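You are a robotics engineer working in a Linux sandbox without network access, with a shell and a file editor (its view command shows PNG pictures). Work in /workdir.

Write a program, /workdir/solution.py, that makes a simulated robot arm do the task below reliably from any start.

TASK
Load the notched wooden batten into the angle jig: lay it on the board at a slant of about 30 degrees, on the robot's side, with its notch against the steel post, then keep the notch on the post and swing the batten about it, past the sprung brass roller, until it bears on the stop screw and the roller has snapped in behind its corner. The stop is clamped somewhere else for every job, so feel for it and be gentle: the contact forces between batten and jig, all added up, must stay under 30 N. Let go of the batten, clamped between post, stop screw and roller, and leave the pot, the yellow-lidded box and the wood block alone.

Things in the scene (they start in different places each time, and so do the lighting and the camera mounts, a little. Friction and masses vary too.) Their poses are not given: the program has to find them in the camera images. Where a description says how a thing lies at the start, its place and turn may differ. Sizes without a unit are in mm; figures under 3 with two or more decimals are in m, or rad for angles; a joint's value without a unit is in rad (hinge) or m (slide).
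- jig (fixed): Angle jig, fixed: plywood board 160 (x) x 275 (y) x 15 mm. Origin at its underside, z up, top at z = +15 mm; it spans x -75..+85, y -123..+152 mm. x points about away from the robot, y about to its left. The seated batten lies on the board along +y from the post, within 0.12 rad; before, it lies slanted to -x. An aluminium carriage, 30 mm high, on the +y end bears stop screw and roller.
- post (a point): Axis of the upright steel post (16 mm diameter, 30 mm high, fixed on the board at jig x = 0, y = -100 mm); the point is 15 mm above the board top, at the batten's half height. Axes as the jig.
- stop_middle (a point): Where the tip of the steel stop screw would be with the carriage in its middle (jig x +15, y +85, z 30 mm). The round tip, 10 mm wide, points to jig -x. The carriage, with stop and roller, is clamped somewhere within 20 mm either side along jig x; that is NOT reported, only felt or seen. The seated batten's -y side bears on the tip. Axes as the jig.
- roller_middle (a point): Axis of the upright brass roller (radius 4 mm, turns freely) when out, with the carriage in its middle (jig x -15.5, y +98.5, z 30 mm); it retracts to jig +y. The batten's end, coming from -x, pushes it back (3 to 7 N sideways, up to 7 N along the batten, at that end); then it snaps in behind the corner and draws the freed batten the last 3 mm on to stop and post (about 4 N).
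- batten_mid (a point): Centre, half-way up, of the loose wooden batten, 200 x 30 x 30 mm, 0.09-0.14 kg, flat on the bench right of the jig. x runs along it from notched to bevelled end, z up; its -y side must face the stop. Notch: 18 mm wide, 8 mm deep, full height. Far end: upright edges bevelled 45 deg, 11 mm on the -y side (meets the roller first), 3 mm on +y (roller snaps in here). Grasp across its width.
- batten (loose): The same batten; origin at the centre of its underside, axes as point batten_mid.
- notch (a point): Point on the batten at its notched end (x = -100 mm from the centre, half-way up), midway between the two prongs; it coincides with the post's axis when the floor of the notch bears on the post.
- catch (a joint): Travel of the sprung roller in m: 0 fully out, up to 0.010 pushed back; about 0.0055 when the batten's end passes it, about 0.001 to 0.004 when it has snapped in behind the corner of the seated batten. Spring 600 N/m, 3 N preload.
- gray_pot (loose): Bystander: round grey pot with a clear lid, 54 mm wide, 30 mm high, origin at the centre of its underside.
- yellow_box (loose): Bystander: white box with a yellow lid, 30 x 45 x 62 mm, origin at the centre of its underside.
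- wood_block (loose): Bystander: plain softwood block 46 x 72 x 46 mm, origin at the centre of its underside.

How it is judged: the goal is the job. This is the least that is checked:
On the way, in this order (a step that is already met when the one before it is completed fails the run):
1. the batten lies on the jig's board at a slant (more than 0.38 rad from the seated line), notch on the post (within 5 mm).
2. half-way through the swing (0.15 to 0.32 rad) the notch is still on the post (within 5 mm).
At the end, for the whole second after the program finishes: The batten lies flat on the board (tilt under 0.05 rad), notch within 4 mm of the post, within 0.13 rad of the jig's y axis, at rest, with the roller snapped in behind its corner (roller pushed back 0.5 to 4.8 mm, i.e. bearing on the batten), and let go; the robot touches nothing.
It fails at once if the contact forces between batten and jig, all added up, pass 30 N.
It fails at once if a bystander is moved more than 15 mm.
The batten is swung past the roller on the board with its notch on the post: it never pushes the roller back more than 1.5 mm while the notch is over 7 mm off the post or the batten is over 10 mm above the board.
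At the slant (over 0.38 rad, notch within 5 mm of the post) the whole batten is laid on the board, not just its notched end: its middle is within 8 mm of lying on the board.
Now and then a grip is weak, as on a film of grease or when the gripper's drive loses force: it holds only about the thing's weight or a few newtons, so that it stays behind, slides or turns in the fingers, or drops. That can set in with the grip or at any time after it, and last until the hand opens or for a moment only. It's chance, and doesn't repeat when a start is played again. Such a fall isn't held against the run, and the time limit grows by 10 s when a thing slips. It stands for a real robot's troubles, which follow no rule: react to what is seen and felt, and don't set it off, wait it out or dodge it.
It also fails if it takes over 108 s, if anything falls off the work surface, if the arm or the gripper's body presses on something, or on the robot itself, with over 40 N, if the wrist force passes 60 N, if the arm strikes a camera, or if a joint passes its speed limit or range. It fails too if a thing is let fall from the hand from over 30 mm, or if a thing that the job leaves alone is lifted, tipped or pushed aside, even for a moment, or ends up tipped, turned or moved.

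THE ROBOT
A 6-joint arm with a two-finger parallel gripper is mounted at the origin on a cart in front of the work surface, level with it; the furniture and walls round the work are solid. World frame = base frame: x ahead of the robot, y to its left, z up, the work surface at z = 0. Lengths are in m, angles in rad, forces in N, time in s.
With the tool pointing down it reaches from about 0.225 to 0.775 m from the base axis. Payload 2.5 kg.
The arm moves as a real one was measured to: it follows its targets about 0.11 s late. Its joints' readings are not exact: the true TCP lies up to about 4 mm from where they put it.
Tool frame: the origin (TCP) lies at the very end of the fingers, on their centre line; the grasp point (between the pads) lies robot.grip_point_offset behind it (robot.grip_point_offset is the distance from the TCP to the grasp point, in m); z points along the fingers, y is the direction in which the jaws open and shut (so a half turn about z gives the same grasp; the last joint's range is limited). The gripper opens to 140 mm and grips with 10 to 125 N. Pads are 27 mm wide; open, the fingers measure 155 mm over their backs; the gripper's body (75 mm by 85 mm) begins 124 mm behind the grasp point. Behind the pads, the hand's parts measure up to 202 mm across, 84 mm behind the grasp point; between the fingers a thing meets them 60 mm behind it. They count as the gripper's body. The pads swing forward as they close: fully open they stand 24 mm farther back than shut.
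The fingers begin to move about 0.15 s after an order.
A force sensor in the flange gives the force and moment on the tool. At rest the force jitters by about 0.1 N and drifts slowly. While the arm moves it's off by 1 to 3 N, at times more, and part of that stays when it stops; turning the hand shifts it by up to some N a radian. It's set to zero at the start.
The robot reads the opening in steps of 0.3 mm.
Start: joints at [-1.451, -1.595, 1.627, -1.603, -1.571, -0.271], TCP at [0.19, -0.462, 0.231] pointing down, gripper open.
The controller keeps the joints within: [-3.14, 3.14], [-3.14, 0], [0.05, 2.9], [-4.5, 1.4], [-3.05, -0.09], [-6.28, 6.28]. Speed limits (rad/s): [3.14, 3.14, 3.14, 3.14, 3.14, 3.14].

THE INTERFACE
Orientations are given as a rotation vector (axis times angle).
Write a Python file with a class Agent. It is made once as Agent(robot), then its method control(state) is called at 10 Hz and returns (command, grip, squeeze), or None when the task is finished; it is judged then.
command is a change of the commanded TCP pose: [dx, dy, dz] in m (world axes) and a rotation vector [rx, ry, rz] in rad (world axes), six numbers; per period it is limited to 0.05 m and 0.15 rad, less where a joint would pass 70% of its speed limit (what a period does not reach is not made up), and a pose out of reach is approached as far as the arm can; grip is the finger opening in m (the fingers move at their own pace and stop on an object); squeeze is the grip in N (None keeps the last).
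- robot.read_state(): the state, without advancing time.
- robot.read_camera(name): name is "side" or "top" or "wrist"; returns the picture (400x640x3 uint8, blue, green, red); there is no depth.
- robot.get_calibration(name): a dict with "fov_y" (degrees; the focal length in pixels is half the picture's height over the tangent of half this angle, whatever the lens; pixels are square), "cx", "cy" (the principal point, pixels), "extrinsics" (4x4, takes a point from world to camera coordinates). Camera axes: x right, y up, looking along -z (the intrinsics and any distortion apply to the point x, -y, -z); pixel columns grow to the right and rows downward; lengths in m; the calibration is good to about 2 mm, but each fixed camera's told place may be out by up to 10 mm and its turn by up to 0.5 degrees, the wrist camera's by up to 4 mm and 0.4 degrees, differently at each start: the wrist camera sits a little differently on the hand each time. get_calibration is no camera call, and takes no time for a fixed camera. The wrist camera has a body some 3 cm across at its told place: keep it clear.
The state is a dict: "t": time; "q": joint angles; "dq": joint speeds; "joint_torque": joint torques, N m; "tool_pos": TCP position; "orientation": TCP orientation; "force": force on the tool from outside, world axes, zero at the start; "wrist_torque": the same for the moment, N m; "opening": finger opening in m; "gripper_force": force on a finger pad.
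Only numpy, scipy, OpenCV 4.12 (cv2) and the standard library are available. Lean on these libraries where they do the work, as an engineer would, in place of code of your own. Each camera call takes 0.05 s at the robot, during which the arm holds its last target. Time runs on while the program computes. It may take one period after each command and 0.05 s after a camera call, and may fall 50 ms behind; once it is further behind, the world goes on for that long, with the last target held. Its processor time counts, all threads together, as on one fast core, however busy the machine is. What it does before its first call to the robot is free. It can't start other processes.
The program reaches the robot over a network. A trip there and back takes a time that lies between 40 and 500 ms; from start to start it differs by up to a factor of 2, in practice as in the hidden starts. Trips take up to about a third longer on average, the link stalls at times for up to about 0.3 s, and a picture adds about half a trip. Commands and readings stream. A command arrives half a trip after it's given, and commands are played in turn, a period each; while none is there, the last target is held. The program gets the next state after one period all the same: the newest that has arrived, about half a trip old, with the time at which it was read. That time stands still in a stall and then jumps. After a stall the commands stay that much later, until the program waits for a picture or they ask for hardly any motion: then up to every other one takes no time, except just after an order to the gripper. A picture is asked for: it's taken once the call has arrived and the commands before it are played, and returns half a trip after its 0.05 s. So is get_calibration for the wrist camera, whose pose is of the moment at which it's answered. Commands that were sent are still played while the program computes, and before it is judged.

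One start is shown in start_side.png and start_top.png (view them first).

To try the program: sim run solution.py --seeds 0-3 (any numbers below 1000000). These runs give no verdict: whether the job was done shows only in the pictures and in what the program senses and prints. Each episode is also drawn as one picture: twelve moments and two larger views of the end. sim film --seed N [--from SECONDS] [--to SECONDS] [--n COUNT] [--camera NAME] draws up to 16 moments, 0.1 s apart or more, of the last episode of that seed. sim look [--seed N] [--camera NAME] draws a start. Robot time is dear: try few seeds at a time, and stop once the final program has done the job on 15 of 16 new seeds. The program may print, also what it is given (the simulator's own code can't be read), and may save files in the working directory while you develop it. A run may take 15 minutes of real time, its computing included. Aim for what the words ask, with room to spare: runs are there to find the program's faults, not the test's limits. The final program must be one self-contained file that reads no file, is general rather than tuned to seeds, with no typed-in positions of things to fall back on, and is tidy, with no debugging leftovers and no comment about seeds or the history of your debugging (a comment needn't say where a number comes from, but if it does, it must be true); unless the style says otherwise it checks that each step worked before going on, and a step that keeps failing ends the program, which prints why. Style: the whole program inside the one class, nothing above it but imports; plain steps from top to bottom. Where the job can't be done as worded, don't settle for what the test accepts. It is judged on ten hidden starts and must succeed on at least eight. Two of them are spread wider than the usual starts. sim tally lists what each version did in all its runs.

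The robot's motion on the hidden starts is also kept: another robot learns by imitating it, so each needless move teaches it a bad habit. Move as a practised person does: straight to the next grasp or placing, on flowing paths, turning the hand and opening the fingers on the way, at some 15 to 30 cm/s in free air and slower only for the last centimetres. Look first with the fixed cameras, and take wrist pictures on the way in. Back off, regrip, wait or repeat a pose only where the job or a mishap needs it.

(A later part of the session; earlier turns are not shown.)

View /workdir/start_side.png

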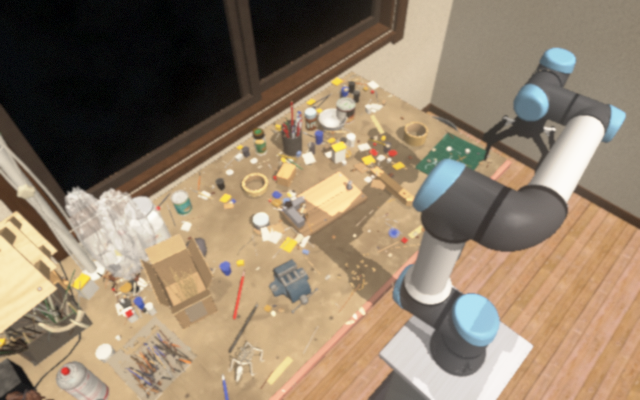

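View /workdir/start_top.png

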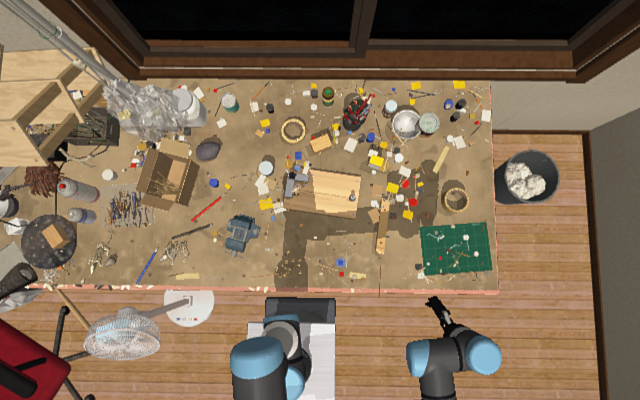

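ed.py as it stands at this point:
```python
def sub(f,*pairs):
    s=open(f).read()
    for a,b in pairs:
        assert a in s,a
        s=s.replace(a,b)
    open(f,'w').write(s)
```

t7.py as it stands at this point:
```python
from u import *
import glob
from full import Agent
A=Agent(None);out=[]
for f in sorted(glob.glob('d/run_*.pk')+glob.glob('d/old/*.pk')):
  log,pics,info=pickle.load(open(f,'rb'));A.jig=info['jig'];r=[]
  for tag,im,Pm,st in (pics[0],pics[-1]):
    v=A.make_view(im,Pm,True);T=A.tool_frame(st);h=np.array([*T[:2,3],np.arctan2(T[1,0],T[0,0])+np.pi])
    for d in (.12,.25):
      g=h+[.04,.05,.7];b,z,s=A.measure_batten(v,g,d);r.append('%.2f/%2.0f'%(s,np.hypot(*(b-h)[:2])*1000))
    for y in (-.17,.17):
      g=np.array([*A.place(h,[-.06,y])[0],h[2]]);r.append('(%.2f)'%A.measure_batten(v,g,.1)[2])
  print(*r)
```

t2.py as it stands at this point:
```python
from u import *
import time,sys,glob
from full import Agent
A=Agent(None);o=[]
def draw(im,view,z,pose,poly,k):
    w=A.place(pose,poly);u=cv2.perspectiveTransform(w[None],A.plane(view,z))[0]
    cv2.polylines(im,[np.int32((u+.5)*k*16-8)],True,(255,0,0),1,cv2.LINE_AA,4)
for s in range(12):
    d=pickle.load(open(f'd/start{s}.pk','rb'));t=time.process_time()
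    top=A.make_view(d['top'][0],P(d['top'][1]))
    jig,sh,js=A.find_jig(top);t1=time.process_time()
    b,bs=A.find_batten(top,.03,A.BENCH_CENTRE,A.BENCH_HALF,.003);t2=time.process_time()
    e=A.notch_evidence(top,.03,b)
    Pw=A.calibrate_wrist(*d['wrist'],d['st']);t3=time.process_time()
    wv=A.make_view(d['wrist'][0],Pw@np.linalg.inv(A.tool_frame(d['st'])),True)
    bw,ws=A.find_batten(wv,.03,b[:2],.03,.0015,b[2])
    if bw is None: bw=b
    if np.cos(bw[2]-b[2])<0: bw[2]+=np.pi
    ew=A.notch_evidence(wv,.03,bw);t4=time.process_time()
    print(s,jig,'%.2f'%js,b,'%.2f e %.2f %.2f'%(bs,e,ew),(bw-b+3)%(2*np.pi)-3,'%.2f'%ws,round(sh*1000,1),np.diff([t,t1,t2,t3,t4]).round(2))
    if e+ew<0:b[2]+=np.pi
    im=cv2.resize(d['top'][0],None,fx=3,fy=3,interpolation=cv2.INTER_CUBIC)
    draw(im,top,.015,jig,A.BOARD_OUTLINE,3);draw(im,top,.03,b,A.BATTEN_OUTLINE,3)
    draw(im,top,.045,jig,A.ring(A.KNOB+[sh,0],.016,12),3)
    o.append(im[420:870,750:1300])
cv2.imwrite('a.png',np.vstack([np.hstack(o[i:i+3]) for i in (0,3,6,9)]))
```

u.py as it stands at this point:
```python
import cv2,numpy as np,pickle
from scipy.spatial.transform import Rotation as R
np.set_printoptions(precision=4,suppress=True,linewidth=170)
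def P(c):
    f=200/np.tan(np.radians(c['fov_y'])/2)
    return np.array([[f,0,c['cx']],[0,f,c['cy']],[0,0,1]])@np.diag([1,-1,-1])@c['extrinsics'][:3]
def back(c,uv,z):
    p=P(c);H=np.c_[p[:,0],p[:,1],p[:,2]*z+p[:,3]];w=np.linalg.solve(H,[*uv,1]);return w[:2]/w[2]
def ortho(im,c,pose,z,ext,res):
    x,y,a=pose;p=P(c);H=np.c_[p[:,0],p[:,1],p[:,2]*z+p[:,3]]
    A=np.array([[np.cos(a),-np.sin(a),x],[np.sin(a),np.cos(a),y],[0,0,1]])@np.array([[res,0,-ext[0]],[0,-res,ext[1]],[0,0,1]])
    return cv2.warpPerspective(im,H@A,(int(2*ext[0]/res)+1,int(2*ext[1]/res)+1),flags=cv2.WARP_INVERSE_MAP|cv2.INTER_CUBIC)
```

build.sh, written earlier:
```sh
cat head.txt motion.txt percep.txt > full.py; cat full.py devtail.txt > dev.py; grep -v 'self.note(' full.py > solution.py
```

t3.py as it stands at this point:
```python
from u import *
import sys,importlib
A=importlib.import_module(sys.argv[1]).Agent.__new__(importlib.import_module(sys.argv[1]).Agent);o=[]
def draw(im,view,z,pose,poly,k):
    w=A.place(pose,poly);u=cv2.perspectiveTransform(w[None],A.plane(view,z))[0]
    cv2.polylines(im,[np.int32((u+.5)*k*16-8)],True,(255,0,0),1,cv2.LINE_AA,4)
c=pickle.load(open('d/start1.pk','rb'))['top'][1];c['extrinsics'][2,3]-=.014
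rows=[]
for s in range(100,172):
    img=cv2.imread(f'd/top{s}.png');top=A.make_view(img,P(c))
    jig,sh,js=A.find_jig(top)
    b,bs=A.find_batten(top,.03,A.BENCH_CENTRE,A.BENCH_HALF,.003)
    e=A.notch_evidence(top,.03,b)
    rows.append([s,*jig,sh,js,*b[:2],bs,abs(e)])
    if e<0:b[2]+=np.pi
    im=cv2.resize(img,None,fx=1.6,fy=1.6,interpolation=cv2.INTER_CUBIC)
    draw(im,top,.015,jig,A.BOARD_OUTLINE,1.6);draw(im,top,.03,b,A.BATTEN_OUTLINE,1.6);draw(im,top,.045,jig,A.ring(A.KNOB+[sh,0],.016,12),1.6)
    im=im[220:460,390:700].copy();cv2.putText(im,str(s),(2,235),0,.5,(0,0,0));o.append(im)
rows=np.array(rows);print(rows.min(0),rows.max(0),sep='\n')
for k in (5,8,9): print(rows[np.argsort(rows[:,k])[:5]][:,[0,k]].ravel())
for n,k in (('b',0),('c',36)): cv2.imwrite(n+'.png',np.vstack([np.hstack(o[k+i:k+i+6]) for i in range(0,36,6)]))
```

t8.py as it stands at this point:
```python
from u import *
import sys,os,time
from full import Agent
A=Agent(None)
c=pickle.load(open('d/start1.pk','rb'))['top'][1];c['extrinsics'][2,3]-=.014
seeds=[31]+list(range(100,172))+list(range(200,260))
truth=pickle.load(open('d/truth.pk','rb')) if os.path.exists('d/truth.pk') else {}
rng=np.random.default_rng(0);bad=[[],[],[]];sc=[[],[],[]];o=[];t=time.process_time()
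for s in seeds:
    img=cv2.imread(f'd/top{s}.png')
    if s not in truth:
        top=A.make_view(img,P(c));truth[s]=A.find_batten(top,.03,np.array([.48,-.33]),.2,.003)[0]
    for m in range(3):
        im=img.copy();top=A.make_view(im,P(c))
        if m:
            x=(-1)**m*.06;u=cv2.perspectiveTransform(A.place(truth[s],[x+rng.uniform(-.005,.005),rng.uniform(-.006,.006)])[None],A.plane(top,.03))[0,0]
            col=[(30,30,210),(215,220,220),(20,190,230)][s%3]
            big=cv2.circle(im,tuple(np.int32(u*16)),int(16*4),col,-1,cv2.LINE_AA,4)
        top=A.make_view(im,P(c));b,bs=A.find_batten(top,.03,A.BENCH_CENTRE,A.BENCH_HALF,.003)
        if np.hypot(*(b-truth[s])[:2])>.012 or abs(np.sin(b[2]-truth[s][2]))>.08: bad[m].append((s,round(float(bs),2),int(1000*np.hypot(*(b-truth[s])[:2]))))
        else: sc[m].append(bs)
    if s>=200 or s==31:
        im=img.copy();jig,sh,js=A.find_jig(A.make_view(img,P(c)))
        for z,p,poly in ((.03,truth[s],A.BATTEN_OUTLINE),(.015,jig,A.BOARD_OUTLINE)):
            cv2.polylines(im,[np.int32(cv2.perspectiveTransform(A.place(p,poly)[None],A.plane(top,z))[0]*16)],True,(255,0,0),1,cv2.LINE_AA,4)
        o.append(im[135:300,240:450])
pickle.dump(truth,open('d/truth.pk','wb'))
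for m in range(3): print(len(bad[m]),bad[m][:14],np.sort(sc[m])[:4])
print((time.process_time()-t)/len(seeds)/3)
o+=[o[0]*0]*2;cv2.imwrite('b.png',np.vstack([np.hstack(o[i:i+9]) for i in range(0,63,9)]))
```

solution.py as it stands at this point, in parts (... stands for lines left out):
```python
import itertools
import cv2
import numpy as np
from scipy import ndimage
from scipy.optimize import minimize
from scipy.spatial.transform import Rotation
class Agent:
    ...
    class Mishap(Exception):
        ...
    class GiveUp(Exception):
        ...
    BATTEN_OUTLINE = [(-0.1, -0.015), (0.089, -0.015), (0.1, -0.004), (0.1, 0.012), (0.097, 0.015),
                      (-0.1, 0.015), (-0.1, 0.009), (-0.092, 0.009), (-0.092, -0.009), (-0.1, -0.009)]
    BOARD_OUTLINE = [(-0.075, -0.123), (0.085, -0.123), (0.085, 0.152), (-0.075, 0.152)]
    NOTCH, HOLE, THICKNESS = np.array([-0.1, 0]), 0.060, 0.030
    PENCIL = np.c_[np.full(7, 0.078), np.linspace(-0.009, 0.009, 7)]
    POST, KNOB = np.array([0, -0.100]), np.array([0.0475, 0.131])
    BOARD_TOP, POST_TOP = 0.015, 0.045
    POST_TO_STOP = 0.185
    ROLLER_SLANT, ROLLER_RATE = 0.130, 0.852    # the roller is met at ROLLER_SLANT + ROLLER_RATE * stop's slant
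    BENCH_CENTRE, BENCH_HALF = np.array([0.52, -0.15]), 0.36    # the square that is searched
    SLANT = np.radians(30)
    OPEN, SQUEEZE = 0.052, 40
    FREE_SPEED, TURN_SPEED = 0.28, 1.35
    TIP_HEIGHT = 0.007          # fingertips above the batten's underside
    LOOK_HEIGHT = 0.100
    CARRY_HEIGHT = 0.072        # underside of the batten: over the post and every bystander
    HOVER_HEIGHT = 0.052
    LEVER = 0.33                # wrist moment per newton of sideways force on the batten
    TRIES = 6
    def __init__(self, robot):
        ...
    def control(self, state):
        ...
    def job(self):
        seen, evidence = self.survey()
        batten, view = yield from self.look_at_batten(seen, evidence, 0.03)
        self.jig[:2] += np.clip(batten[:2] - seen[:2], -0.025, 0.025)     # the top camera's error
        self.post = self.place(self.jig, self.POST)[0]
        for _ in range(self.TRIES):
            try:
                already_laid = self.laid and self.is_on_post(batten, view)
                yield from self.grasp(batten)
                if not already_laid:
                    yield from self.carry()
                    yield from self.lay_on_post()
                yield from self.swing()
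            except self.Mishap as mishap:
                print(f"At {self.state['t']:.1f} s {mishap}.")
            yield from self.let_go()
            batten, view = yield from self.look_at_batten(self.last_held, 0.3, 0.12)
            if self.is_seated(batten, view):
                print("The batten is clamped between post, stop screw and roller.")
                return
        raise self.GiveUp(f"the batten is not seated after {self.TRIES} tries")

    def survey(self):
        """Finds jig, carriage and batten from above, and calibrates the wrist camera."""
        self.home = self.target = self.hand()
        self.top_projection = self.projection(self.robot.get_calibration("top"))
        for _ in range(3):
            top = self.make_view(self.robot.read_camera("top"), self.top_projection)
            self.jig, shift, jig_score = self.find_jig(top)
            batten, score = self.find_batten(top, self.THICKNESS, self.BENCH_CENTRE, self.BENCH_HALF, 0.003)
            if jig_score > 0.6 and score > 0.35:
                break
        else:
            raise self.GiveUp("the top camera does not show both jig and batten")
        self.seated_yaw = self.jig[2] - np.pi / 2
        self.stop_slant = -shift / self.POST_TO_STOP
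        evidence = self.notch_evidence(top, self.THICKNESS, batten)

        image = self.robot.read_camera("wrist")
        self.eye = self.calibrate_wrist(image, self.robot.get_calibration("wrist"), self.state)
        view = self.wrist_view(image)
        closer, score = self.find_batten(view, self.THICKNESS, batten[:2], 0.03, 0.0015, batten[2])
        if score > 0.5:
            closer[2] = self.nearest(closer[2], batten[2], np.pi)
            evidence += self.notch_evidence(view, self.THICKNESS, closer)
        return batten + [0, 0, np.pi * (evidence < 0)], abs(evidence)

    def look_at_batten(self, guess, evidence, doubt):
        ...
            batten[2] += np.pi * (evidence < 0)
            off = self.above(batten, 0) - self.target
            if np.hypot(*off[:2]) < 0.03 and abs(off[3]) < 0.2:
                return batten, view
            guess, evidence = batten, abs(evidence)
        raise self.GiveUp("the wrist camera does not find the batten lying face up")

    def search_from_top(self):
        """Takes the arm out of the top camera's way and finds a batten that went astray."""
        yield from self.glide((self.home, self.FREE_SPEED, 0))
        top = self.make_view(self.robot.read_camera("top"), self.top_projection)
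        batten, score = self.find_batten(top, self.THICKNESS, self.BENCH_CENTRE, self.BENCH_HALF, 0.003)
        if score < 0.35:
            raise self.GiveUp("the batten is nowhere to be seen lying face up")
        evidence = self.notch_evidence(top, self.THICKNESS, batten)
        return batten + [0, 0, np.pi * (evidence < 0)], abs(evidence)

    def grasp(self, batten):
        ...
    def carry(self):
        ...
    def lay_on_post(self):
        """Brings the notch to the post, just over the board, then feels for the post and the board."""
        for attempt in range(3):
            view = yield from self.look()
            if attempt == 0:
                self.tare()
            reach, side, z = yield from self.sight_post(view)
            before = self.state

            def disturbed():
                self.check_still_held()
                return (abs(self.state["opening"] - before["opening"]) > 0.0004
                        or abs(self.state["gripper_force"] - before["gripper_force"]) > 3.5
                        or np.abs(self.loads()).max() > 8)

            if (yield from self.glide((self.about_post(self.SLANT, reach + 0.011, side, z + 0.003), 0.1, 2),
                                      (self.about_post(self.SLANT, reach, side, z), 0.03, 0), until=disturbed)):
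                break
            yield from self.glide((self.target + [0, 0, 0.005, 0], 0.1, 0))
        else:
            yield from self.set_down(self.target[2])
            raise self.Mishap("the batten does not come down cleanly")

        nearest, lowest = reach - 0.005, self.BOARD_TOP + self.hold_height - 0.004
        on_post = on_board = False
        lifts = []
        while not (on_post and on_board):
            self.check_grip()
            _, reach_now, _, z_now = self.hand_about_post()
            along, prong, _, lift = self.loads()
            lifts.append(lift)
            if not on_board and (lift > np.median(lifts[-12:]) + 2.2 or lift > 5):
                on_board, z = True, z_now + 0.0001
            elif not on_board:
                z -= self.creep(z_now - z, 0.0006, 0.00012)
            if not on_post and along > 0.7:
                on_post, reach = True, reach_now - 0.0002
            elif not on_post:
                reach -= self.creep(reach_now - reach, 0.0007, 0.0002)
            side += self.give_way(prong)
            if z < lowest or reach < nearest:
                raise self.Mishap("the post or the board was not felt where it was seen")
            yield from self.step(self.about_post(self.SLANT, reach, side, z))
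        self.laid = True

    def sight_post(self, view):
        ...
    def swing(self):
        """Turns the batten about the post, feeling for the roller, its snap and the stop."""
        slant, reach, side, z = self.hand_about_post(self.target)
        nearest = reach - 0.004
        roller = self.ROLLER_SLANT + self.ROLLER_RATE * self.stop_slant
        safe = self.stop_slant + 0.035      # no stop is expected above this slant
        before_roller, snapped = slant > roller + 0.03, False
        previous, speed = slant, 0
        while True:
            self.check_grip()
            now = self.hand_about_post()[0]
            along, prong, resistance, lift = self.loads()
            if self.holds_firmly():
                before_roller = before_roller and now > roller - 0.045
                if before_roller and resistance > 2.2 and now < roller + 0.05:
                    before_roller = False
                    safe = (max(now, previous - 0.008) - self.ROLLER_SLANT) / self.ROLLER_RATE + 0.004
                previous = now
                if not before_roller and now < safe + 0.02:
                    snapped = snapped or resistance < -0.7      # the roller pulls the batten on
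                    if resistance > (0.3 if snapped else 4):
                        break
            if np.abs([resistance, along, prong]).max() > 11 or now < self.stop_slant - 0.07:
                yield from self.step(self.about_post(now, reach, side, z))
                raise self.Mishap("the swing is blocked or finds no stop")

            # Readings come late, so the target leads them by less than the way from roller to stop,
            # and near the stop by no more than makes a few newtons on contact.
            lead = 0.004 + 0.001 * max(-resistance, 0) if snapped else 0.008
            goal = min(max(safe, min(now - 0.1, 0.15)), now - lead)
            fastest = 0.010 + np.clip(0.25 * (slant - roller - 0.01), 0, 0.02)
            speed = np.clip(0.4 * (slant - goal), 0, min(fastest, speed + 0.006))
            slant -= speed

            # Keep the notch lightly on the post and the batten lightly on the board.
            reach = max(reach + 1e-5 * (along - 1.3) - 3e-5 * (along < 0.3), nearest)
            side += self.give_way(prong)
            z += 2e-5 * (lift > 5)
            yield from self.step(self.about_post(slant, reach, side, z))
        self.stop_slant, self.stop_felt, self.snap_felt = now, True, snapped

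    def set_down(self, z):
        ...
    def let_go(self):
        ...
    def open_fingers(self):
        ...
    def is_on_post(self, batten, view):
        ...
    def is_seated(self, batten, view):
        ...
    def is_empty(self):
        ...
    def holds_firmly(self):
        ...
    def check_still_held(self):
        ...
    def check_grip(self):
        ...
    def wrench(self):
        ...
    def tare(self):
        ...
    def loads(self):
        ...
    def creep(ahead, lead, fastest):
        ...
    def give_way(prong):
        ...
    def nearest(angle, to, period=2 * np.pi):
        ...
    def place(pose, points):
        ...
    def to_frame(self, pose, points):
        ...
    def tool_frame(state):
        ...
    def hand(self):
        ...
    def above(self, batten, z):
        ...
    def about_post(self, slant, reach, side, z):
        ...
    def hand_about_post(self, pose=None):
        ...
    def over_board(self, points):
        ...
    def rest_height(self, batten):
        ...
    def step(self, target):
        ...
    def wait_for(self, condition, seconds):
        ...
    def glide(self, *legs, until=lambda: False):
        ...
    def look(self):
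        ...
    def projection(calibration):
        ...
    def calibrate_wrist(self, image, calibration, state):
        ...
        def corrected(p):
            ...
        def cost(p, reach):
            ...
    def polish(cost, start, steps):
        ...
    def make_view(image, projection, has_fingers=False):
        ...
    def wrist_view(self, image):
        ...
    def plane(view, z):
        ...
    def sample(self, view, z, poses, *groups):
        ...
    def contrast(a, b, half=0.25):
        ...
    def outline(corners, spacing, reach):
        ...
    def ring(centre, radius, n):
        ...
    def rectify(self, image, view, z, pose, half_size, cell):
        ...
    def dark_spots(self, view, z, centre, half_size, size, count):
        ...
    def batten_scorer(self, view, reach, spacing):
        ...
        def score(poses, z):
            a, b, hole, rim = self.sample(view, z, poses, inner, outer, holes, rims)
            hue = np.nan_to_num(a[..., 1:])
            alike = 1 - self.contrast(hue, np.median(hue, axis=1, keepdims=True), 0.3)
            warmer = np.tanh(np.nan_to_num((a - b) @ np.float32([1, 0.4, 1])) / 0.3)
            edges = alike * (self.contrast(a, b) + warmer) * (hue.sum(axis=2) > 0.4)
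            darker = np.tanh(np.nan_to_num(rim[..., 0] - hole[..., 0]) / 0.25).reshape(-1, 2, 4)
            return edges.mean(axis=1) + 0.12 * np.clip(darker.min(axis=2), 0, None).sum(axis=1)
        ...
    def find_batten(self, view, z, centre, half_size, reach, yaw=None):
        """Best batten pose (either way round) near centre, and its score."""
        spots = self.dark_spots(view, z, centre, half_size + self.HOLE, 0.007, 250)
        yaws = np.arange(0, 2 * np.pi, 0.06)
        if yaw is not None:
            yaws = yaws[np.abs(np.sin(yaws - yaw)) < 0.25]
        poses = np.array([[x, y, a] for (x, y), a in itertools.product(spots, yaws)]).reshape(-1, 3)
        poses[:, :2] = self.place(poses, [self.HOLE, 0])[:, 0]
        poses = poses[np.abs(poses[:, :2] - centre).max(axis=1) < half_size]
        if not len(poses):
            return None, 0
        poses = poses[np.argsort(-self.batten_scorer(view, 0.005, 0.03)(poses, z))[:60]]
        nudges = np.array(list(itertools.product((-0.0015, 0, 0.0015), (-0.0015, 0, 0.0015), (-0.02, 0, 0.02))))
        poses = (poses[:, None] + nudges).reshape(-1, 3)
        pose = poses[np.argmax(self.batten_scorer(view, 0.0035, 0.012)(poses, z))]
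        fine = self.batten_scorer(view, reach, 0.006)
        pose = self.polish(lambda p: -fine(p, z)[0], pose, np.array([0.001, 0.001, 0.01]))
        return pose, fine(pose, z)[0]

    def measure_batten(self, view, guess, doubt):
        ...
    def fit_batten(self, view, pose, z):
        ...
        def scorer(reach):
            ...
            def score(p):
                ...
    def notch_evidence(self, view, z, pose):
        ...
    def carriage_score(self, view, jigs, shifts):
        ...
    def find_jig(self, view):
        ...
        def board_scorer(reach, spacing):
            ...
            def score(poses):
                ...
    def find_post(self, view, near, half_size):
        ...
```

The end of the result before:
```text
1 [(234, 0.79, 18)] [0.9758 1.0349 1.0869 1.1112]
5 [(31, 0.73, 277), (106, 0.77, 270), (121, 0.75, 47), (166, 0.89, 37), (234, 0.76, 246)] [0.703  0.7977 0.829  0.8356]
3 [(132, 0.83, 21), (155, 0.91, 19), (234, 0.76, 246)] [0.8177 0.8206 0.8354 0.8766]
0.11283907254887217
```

```bash
cd /workdir; python3 - <<'E'
from ed import sub
sub('percep.txt',("""            warmer = np.tanh(np.nan_to_num((a - b) @ np.float32([1, 0.4, 1])) / 0.3)
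            edges = alike * (self.contrast(a, b) + warmer) * (hue.sum(axis=2) > 0.4)
""","""            # The batten is lighter and yellower than the bench, but only a little redder than the board.
            tint, hole_weight = ([1, 0.4, 1], 0.12) if z < self.POST_TOP else ([0, 0.7, 0], 0.4)
            warmer = np.tanh(np.nan_to_num((a - b) @ np.float32(tint)) / 0.3)
            edges = alike * (self.contrast(a, b) + warmer) * (hue.sum(axis=2) > 0.4)
"""),("+ 0.12 * np.clip(darker.min","+ hole_weight * np.clip(darker.min"),
("poses = poses[np.abs(poses[:, :2] - centre).max(axis=1) < half_size]","poses = poses[(np.abs(poses[:, :2] - centre).max(axis=1) < half_size) & (np.hypot(*poses[:, :2].T) < self.REACH)]"))
sub('head.txt',("    TRIES = 6","    REACH = 0.76\n    TRIES = 6"))
sub('percep.txt',("poses = poses[(np.abs(poses[:, :2] - centre).max(axis=1) < half_size) & (np.hypot(*poses[:, :2].T) < self.REACH)]","poses = poses[np.abs(poses[:, :2] - centre).max(axis=1) < half_size]\n        poses = poses[np.hypot(*poses[:, :2].T) < self.REACH]"))
E
sh build.sh; python3 t7.py; python3 t2.py | cut -c32-125; python3 t3.py full | tail -2
python3 - <<'E'
from u import *
from full import Agent
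A=Agent(None);c=pickle.load(open('d/start1.pk','rb'))['top'][1];c['extrinsics'][2,3]-=.014
img=cv2.imread('d/top234.png');top=A.make_view(img,P(c));b,s=A.find_batten(top,.03,A.BENCH_CENTRE,A.BENCH_HALF,.003);print(b,s,pickle.load(open('d/truth.pk','rb'))[234])
im=cv2.resize(img,None,fx=6,fy=6,interpolation=cv2.INTER_CUBIC)
cv2.polylines(im,[np.int32((cv2.perspectiveTransform(A.place(b,A.BATTEN_OUTLINE)[None],A.plane(top,.03))[0]+.5)*6)],True,(255,0,0))
cv2.imwrite('a.png',im[950:1700,1700:2600])
E
```

View /workdir/a.png

```text
1.19/ 5 1.19/ 5 (0.46) (0.57) 1.16/ 1 1.16/ 1 (0.35) (0.44)
1.27/11 1.27/11 (0.45) (0.47) 1.22/ 1 1.22/ 1 (0.30) (0.48)
1.32/ 6 1.32/ 6 (0.55) (0.62) 1.26/ 1 1.26/ 1 (0.43) (0.55)
1.23/ 9 1.23/ 9 (0.42) (0.39) 1.21/ 1 1.21/ 1 (0.53) (0.36)
1.18/13 1.18/13 (0.33) (0.56) 1.25/ 1 1.25/ 1 (0.32) (0.47)
1.23/11 1.23/11 (0.55) (0.61) 1.17/ 2 1.17/ 2 (0.50) (0.40)
1.35/13 1.35/13 (0.49) (0.39) 1.19/ 0 1.19/ 0 (0.42) (0.52)
1.01/ 7 1.01/ 7 (0.40) (0.39) 1.05/ 0 1.05/ 0 (0.59) (0.35)
1.09/ 9 1.09/ 9 (0.41) (0.51) 1.13/ 1 1.13/ 1 (0.39) (0.41)
1.34/ 6 1.34/ 6 (0.54) (0.35) 1.24/ 1 1.24/ 1 (0.37) (0.50)
1.28/ 4 1.28/ 4 (0.41) (0.61) 1.13/ 1 1.13/ 1 (0.56) (0.44)
1.21/10 1.21/10 (0.53) (0.51) 0.90/ 1 0.90/ 1 (0.56) (0.37)
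1.22/13 1.22/13 (0.54) (0.46) 1.20/ 1 1.20/ 1 (0.43) (0.56)
1.26/ 6 1.26/ 6 (0.56) (0.52) 1.25/ 1 1.25/ 1 (0.39) (0.41)
1.31/ 3 1.31/ 3 (0.44) (0.37) 1.27/ 1 1.27/ 1 (0.46) (0.41)
1.23/10 1.23/10 (0.45) (0.45) 1.19/ 1 1.19/ 1 (0.43) (0.42)
1.10/15 1.10/15 (0.36) (0.53) 1.21/ 0 1.21/ 0 (0.31) (0.48)
1.16/11 1.16/11 (0.53) (0.54) 1.20/ 0 1.20/ 0 (0.31) (0.40)
1.16/11 1.16/11 (0.44) (0.42) 1.06/ 1 1.06/ 1 (0.26) (0.46)
1.21/ 9 1.21/ 9 (0.54) (0.50) 1.25/ 1 1.25/ 1 (0.37) (0.26)
0.36/103 0.45/150 (0.25) (0.49) 1.30/ 1 1.30/ 1 (0.60) (0.37)
1.30/12 1.30/12 (0.46) (0.47) 1.23/ 1 1.23/ 1 (0.55) (0.34)
1.29/18 1.29/18 (0.58) (0.43) 1.18/ 0 1.18/ 0 (0.34) (0.49)
1.19/ 1 1.19/ 1 (0.30) (0.75) 1.29/ 1 1.29/ 1 (0.51) (0.44)
7 [ 0.5358 -0.3665  5.9779] 1.35 e 0.17 0.52 [-0.0029  0.0026  0.    ] 1.30 13.7 [0.05 0.08 0.
0 [ 0.5171 -0.2735  0.5332] 1.56 e 0.82 0.36 [ 0.0062 -0.0108  0.002 ] 1.13 -7.4 [0.02 0.08 0.
8 [ 0.5159 -0.337   3.3759] 1.50 e 0.76 0.54 [-0.011   0.0001  0.0075] 1.19 5.5 [0.02 0.07 0.0
2 [ 0.4865 -0.3169  3.2501] 1.50 e 1.01 1.39 [-0.0001  0.0142  0.0008] 1.32 -15.2 [0.03 0.07 0
3 [ 0.4798 -0.2407  5.4247] 1.21 e 0.74 0.87 [ 0.0091 -0.0019  0.0037] 0.87 5.6 [0.02 0.07 0.0
7 [ 0.5062 -0.3009  0.6513] 1.38 e 1.01 1.11 [0.0003 0.0015 0.0059] 1.03 -17.6 [0.03 0.09 0.02
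9 [ 0.426  -0.3829  0.2323] 1.33 e 0.49 1.15 [-0.0025  0.008  -0.0005] 1.30 19.3 [0.02 0.08 0.
7 [ 0.5566 -0.3742  0.7968] 1.28 e 0.63 0.22 [-0.0082  0.0047  0.0053] 1.05 -7.7 [0.02 0.07 0.
7 [ 0.4662 -0.4053  0.062 ] 1.18 e 0.89 1.43 [-0.0017  0.0074  0.0154] 1.16 15.2 [0.03 0.08 0.
4 [ 0.4457 -0.379   6.1414] 1.40 e 0.72 1.13 [-0.0106 -0.0025  0.0096] 1.31 8.0 [0.03 0.08 0.0
21 [ 0.4269 -0.3105  3.7408] 1.37 e 0.92 1.04 [ 0.0007 -0.0036  0.0086] 1.40 1.6 [0.03 0.07 0.
44 [ 0.4581 -0.3241  2.3213] 1.60 e 1.14 1.42 [0.0085 0.0029 0.0016] 1.30 -14.9 [0.02 0.08 0.0
[169.       0.9758 155.       1.0869 142.       1.1259 105.       1.1431 150.       1.1585]
[113.       0.1569 142.       0.2193 169.       0.2427 147.       0.2767 170.       0.3218]
[ 0.4885 -0.2592  3.0374] 0.7944783 [ 0.5066 -0.2615  6.1569]
```

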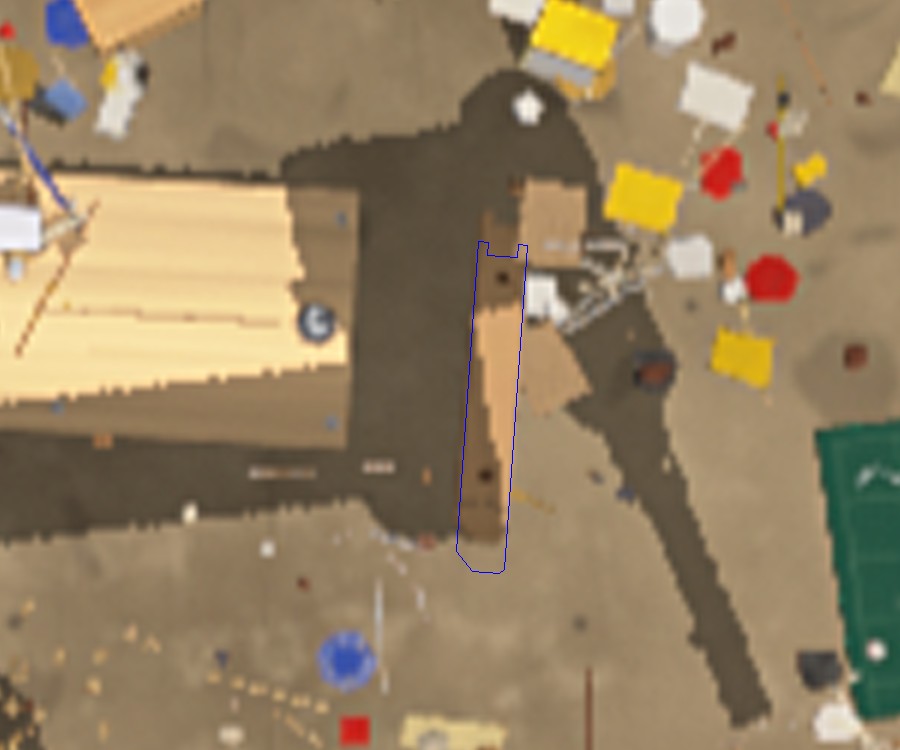

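```bash
cd /workdir; python3 - <<'E'
from ed import sub
sub('motion.txt',
("""        self.jig[:2] += np.clip(batten[:2] - seen[:2], -0.025, 0.025)     # the top camera's error
        self.post = self.place(self.jig, self.POST)[0]
""","""        self.correct_jig(view, batten[:2] - seen[:2])
"""),
("""    def search_from_top(self):""",'''    def correct_jig(self, view, batten_error):
        """Takes out the top camera's error: by the post if the wrist picture shows it, else by the batten."""
        told = self.place(self.jig, self.POST)[0]
        self.post, match = self.find_post(view, told, 0.025)
        self.note(match=match, post=self.post - told, batten=batten_error)
        if match < 0.7:
            self.post = told + batten_error * (np.linalg.norm(batten_error) < 0.025)
        self.jig[:2] += self.post - told

    def search_from_top(self):'''),
("jig_score > 0.6 and score > 0.35","jig_score > 0.6 and score > 0.6"),
("        if score > 0.5:\n            closer","        if score > 0.8:\n            closer"),
("        if score < 0.35:","        if score < 0.6:"),
("""            before = self.state

""","""            over = self.about_post(self.SLANT, reach + 0.015, side, self.target[2])
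            if attempt == 0 and np.linalg.norm(over - self.target) > 0.008:
                yield from self.glide((over, 0.1, 0), until=self.check_still_held)
            before = self.state

"""),
("""            yield from self.glide((self.target + [0, 0, 0.005, 0], 0.1, 0))
        else:
            yield from self.set_down(self.target[2])
            raise self.Mishap("the batten does not come down cleanly")
""","""            knocked = np.abs(self.loads()).max() > 8
            yield from self.glide((self.target + [0, 0, 0.005, 0], 0.1, 0))
            if knocked or attempt == 2:
                yield from self.glide(([*over[:2], *self.target[2:]], 0.05, 0))
                yield from self.set_down(z + 0.005)
                raise self.Mishap("the batten did not come down cleanly")
"""),
("z += 2e-5 * (lift > 5)","z += 3e-5 * (lift > 4)"),
)
E
sh build.sh; mv d/run_* d/old; sim run dev.py --seeds 31,234,40,41 | grep -v -e drawn -e printed -e look -e gap
```

```text
seed 31: ran (18.87 s, 0.53 s of it while the program computed)
  peaks (forces smoothed over 0.04 s; joint_speed as a share of its limit): {'wrist_N': 6.71, 'joint_speed': 0.55}
    run_43000.pk
      3.3 {'match': 0.88, 'post': [-11.72, 0.2], 'batten': [-10.49, -3.36]}
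      8.2 {'sunk': -0.87, 'level': -3.0, 'notch': [100.35, 0.66], 'score': 1.24, 'match': 0.89, 'dpost': [-0.23, -1.97], 'ev': 0.32}
      10.5 {'post': -0.26}
      10.8 {'board': 1.1, 'faltered': 0.0}
      13.1 {'roller': [13.35, 2.07]}
      15.7 {'stop': -3.09, 'snapped': 1.0, 'safe': -13.37}
      17.3 {'short': 7.03}
    The batten is clamped between post, stop screw and roller.
    weak [] 0
    Fz max 2.1
seed 234: ran (22.03 s, 0.66 s of it while the program computed)
  peaks (forces smoothed over 0.04 s; joint_speed as a share of its limit): {'wrist_N': 8.77, 'joint_speed': 0.57}
    run_42715.pk
      7.1 {'match': 0.8, 'post': [-3.24, 7.05], 'batten': [15.82, 3.88]}
      11.1 {'sunk': 1.04, 'level': -2.05, 'notch': [99.76, 0.41], 'score': 0.99, 'match': 0.84, 'dpost': [2.19, -0.34], 'ev': 0.47}
      13.5 {'post': -0.23}
      14.3 {'board': 0.67, 'faltered': 0.0}
      16.6 {'roller': [22.38, 7.33]}
      18.6 {'stop': 16.82, 'snapped': 1.0, 'safe': -4.06}
      20.4 {'short': 0.59}
    The batten is clamped between post, stop screw and roller.
    weak [] 0
    Fz max 8.7
seed 40: ran (20.37 s, 0.58 s of it while the program computed)
  peaks (forces smoothed over 0.04 s; joint_speed as a share of its limit): {'wrist_N': 7.31, 'joint_speed': 0.47}
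    run_42002.pk
      4.1 {'match': 0.44, 'post': [24.72, -16.94], 'batten': [13.84, 7.99]}
      9.8 {'sunk': 0.85, 'level': -2.68, 'notch': [100.09, -0.31], 'score': 0.85, 'match': 0.87, 'dpost': [0.01, 2.82], 'ev': 0.13}
      12.2 {'post': -0.31}
      12.3 {'board': 1.42, 'faltered': 0.0}
      14.7 {'roller': [18.91, 3.25]}
      17.0 {'stop': 9.3, 'snapped': 1.0, 'safe': -7.51}
      18.7 {'short': -4.2}
    The batten is clamped between post, stop screw and roller.
    weak [] 0
    Fz max 4.1
seed 41: ran (18.87 s, 0.52 s of it while the program computed)
  peaks (forces smoothed over 0.04 s; joint_speed as a share of its limit): {'wrist_N': 7.1, 'joint_speed': 0.53}
    run_42861.pk
      3.6 {'match': 0.0, 'post': [-24.89, -24.89], 'batten': [8.19, -5.44]}
      8.3 {'sunk': 0.28, 'level': -2.02, 'notch': [100.37, 0.32], 'score': 0.95, 'match': 0.81, 'dpost': [0.33, 1.78], 'ev': 0.18}
      11.0 {'post': -0.79}
      11.3 {'board': 0.57, 'faltered': 0.0}
      13.8 {'roller': [12.55, 2.47]}
      15.7 {'stop': 7.4, 'snapped': 1.0, 'safe': -1.94}
      17.3 {'short': -4.81}
    The batten is clamped between post, stop screw and roller.
    weak [] 0
    Fz max 3.7
4 run
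```

```bash
cd /workdir; grep -n "note\|seed" solution.py; awk 'length>120' solution.py; md5sum solution.py; sim run solution.py --seeds 1000-1007 | tee r1.txt | grep -v -e printed -e drawn; sim run solution.py --seeds 1008-1015 | tee r2.txt | grep -v -e printed -e drawn
python3 - <<'E'
import cv2,re,numpy as np
fs=re.findall(r'/workdir/pics/\S+png',open('r1.txt').read()+open('r2.txt').read())
o=[]
for f in fs:
    im=cv2.resize(cv2.imread(f)[735:1085,190:390],None,fx=1.2,fy=1.6*1.2/1.6);im=cv2.resize(im,(240,420));cv2.putText(im,f[-8:-4],(3,15),0,.5,(255,255,255));o.append(im)
cv2.imwrite('a.png',np.vstack([np.hstack(o[:8]),np.hstack(o[8:])]))
E
```

View /workdir/a.png

```text
e3c24e471d6e9a743dad465234134880  solution.py
seed 1000: ran (19.52 s, 0.54 s of it while the program computed)
  peaks (forces smoothed over 0.04 s; joint_speed as a share of its limit): {'wrist_N': 6.02, 'joint_speed': 0.54}
    The batten is clamped between post, stop screw and roller.
seed 1001: ran (18.93 s, 0.52 s of it while the program computed)
  peaks (forces smoothed over 0.04 s; joint_speed as a share of its limit): {'wrist_N': 8.15, 'joint_speed': 0.53}
    The batten is clamped between post, stop screw and roller.
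seed 1002: ran (19.57 s, 0.49 s of it while the program computed)
  peaks (forces smoothed over 0.04 s; joint_speed as a share of its limit): {'wrist_N': 5.74, 'joint_speed': 0.52}
    The batten is clamped between post, stop screw and roller.
seed 1003: ran (17.83 s, 0.51 s of it while the program computed)
  peaks (forces smoothed over 0.04 s; joint_speed as a share of its limit): {'wrist_N': 6.62, 'joint_speed': 0.42}
    The batten is clamped between post, stop screw and roller.
seed 1004: ran (17.12 s, 0.56 s of it while the program computed)
  peaks (forces smoothed over 0.04 s; joint_speed as a share of its limit): {'wrist_N': 6.49, 'joint_speed': 0.47}
    The batten is clamped between post, stop screw and roller.
seed 1005: ran (21.07 s, 0.57 s of it while the program computed)
  peaks (forces smoothed over 0.04 s; joint_speed as a share of its limit): {'wrist_N': 8.02, 'joint_speed': 0.48}
    The batten is clamped between post, stop screw and roller.
seed 1006: ran (22.12 s, 0.57 s of it while the program computed)
  peaks (forces smoothed over 0.04 s; joint_speed as a share of its limit): {'wrist_N': 7.11, 'joint_speed': 0.53}
    The batten is clamped between post, stop screw and roller.
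seed 1007: ran (17.61 s, 0.57 s of it while the program computed)
  peaks (forces smoothed over 0.04 s; joint_speed as a share of its limit): {'wrist_N': 6.72, 'joint_speed': 0.53}
    The batten is clamped between post, stop screw and roller.
8 run
seed 1008: ran (18.68 s, 0.57 s of it while the program computed)
  peaks (forces smoothed over 0.04 s; joint_speed as a share of its limit): {'wrist_N': 7.61, 'joint_speed': 0.56}
    The batten is clamped between post, stop screw and roller.
seed 1009: ran (17.19 s, 0.58 s of it while the program computed)
  peaks (forces smoothed over 0.04 s; joint_speed as a share of its limit): {'wrist_N': 9.08, 'joint_speed': 0.51}
    The batten is clamped between post, stop screw and roller.
seed 1010: ran (19.6 s, 0.54 s of it while the program computed)
  peaks (forces smoothed over 0.04 s; joint_speed as a share of its limit): {'wrist_N': 6.78, 'joint_speed': 0.56}
    The batten is clamped between post, stop screw and roller.
seed 1011: ran (19.55 s, 0.52 s of it while the program computed)
  peaks (forces smoothed over 0.04 s; joint_speed as a share of its limit): {'wrist_N': 7.14, 'joint_speed': 0.54}
    The batten is clamped between post, stop screw and roller.
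seed 1012: ran (19.53 s, 0.53 s of it while the program computed)
  peaks (forces smoothed over 0.04 s; joint_speed as a share of its limit): {'wrist_N': 6.79, 'joint_speed': 0.47}
    The batten is clamped between post, stop screw and roller.
seed 1013: ran (18.47 s, 0.5 s of it while the program computed)
  peaks (forces smoothed over 0.04 s; joint_speed as a share of its limit): {'wrist_N': 6.65, 'joint_speed': 0.58}
    The batten is clamped between post, stop screw and roller.
seed 1014: ran (18.52 s, 0.5 s of it while the program computed)
  peaks (forces smoothed over 0.04 s; joint_speed as a share of its limit): {'wrist_N': 6.28, 'joint_speed': 0.53}
    The batten is clamped between post, stop screw and roller.
seed 1015: ran (18.96 s, 0.45 s of it while the program computed)
  peaks (forces smoothed over 0.04 s; joint_speed as a share of its limit): {'wrist_N': 7.94, 'joint_speed': 0.4}
    The batten is clamped between post, stop screw and roller.
8 run
```

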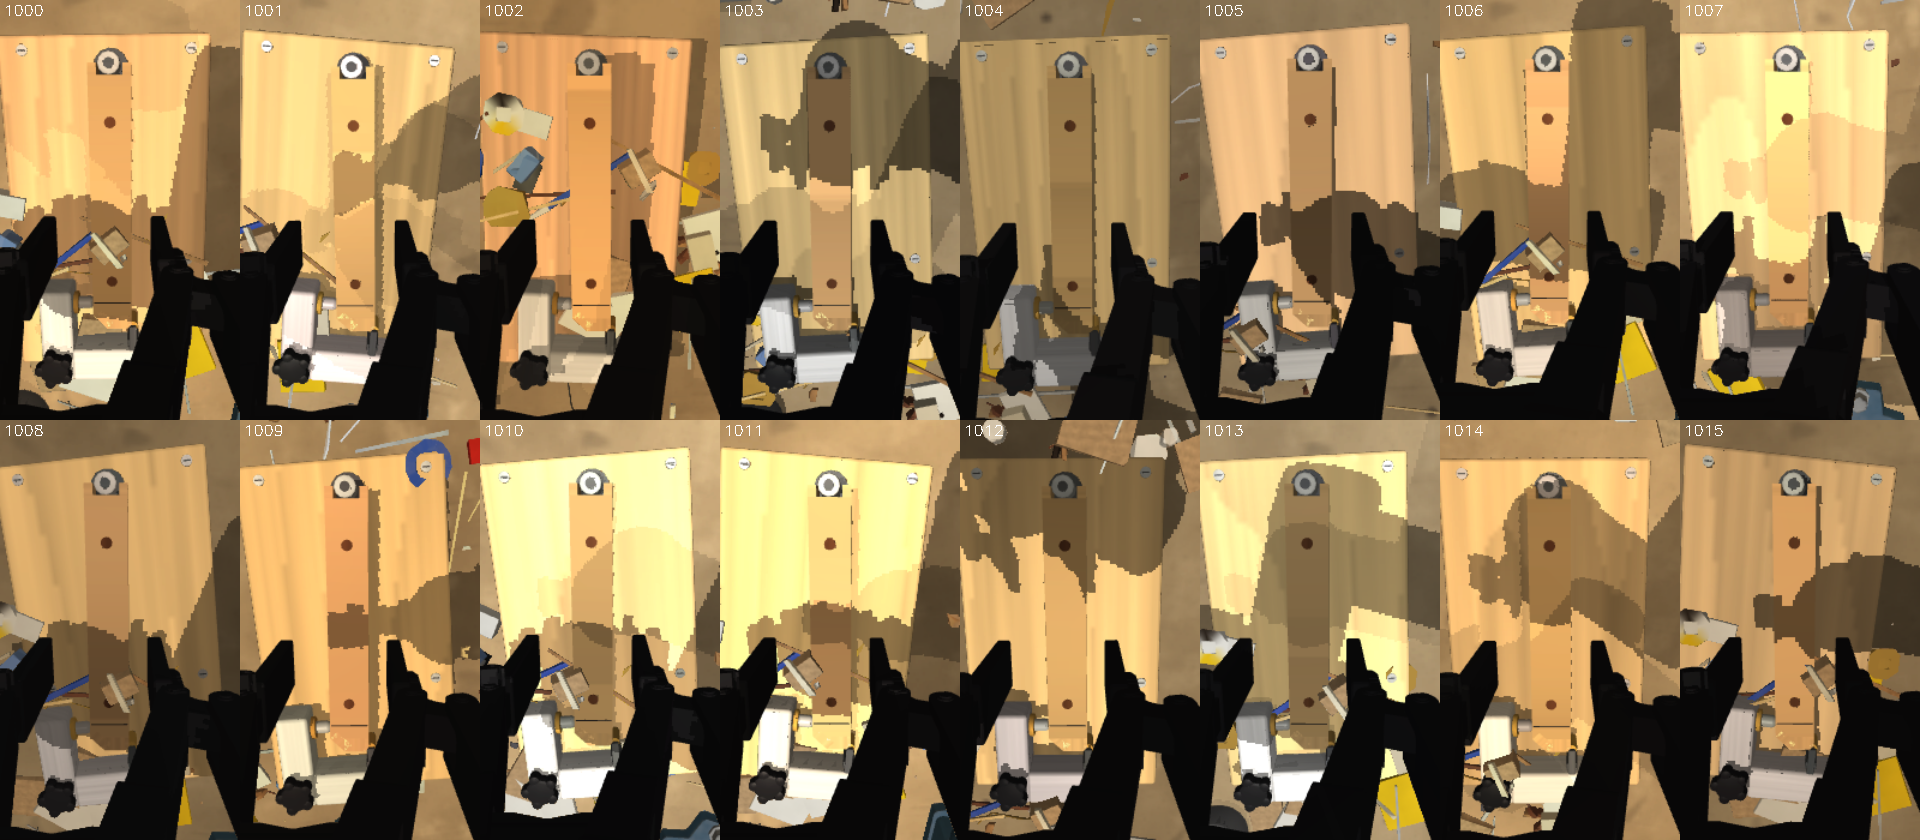

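```bash
cd /workdir; sim tally; cp $(grep -o '/workdir/pics/\S*1006.png' r1.txt) a.png; md5sum solution.py; wc -l solution.py
```

View /workdir/a.png

```text
versions 1-1: 1 runs
version 2, probe2.py: 12 runs, on seeds 0-11; peak wrist force 0 N, highest fall 0 mm, largest shift of a thing to be left alone 0 mm
version 3, probe2.py: 12 runs, on seeds 0-11; peak wrist force 0 N, highest fall 0 mm, largest shift of a thing to be left alone 0 mm
version 4, exp.py: 1 runs, on seeds 2; peak wrist force 13 N, highest fall 0 mm, largest shift of a thing to be left alone 0 mm
version 5, exp3.py: 3 runs, on seeds 0-2; peak wrist force 62 N, highest fall 0 mm, largest shift of a thing to be left alone 0 mm
version 6, dev.py: 4 runs, on seeds 0-3; peak wrist force 12 N, highest fall 0 mm, largest shift of a thing to be left alone 0 mm
version 7, dev.py: 6 runs, on seeds 4-9; peak wrist force 15 N, highest fall 0 mm, largest shift of a thing to be left alone 0 mm
version 8, dev.py: 8 runs, on seeds 10-17; peak wrist force 14 N, highest fall 0 mm, largest shift of a thing to be left alone 0 mm
version 9, devB.py: 2 runs, on seeds 18-19; peak wrist force 14 N, highest fall 0 mm, largest shift of a thing to be left alone 0 mm
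version 10, devA.py: 3 runs, on seeds 20-22; peak wrist force 9 N, highest fall 44 mm, largest shift of a thing to be left alone 0 mm
version 11, dev.py: 5 runs, on seeds 30-34; peak wrist force 12 N, highest fall 0 mm, largest shift of a thing to be left alone 0 mm
version 12, dev.py: 4 runs, on seeds 31,40-41,234; peak wrist force 9 N, highest fall 0 mm, largest shift of a thing to be left alone 0 mm
version 13, solution.py as it stands: 16 runs, on seeds 1000-1015; peak wrist force 9 N, highest fall 0 mm, largest shift of a thing to be left alone 0 mm
e3c24e471d6e9a743dad465234134880  solution.py
745 solution.py
```

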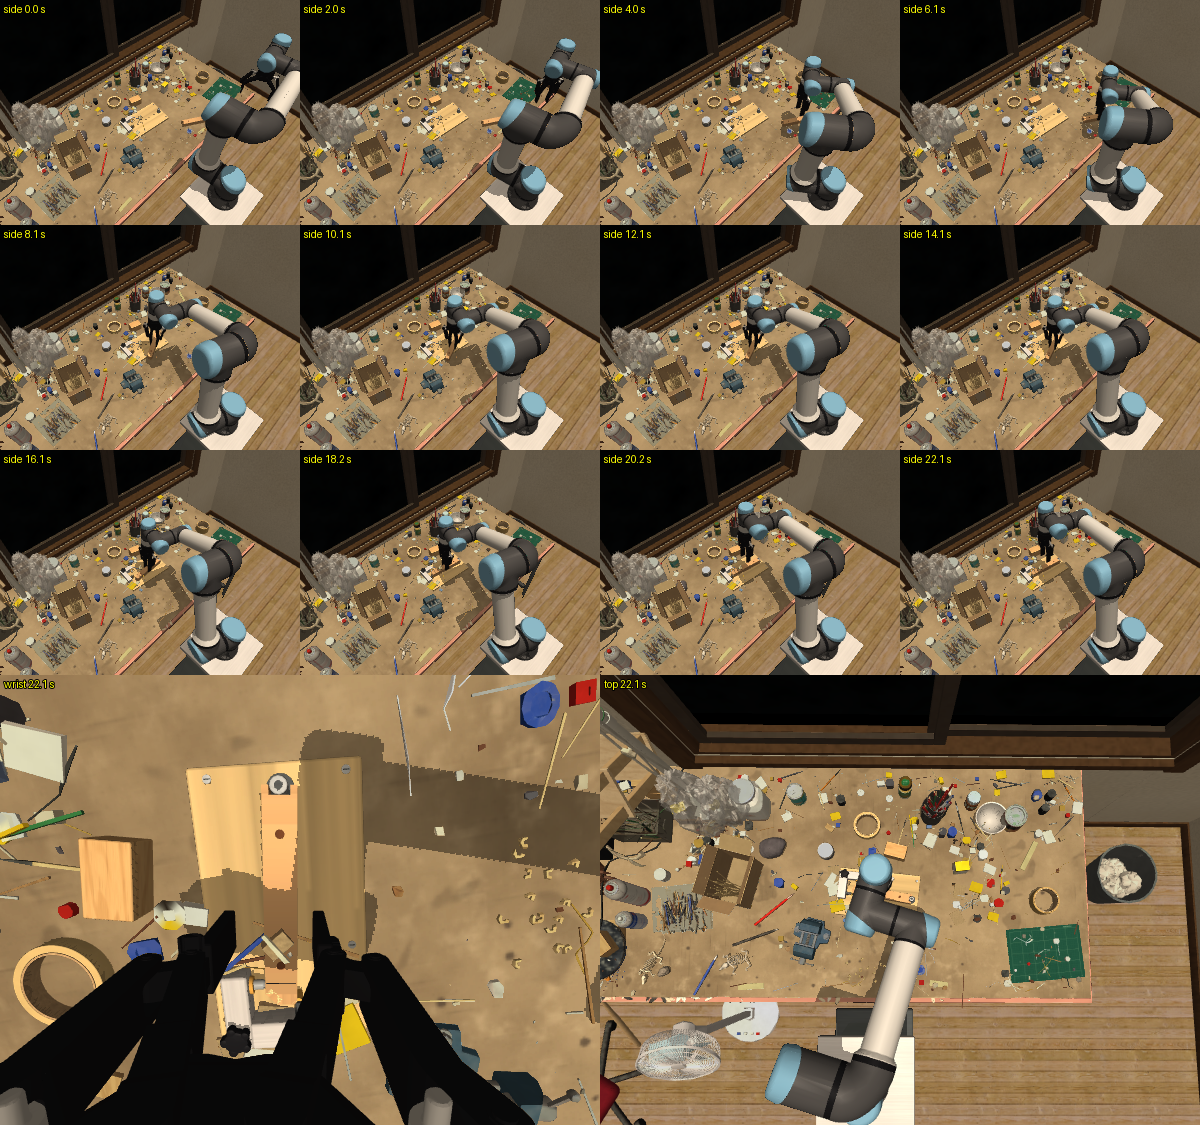

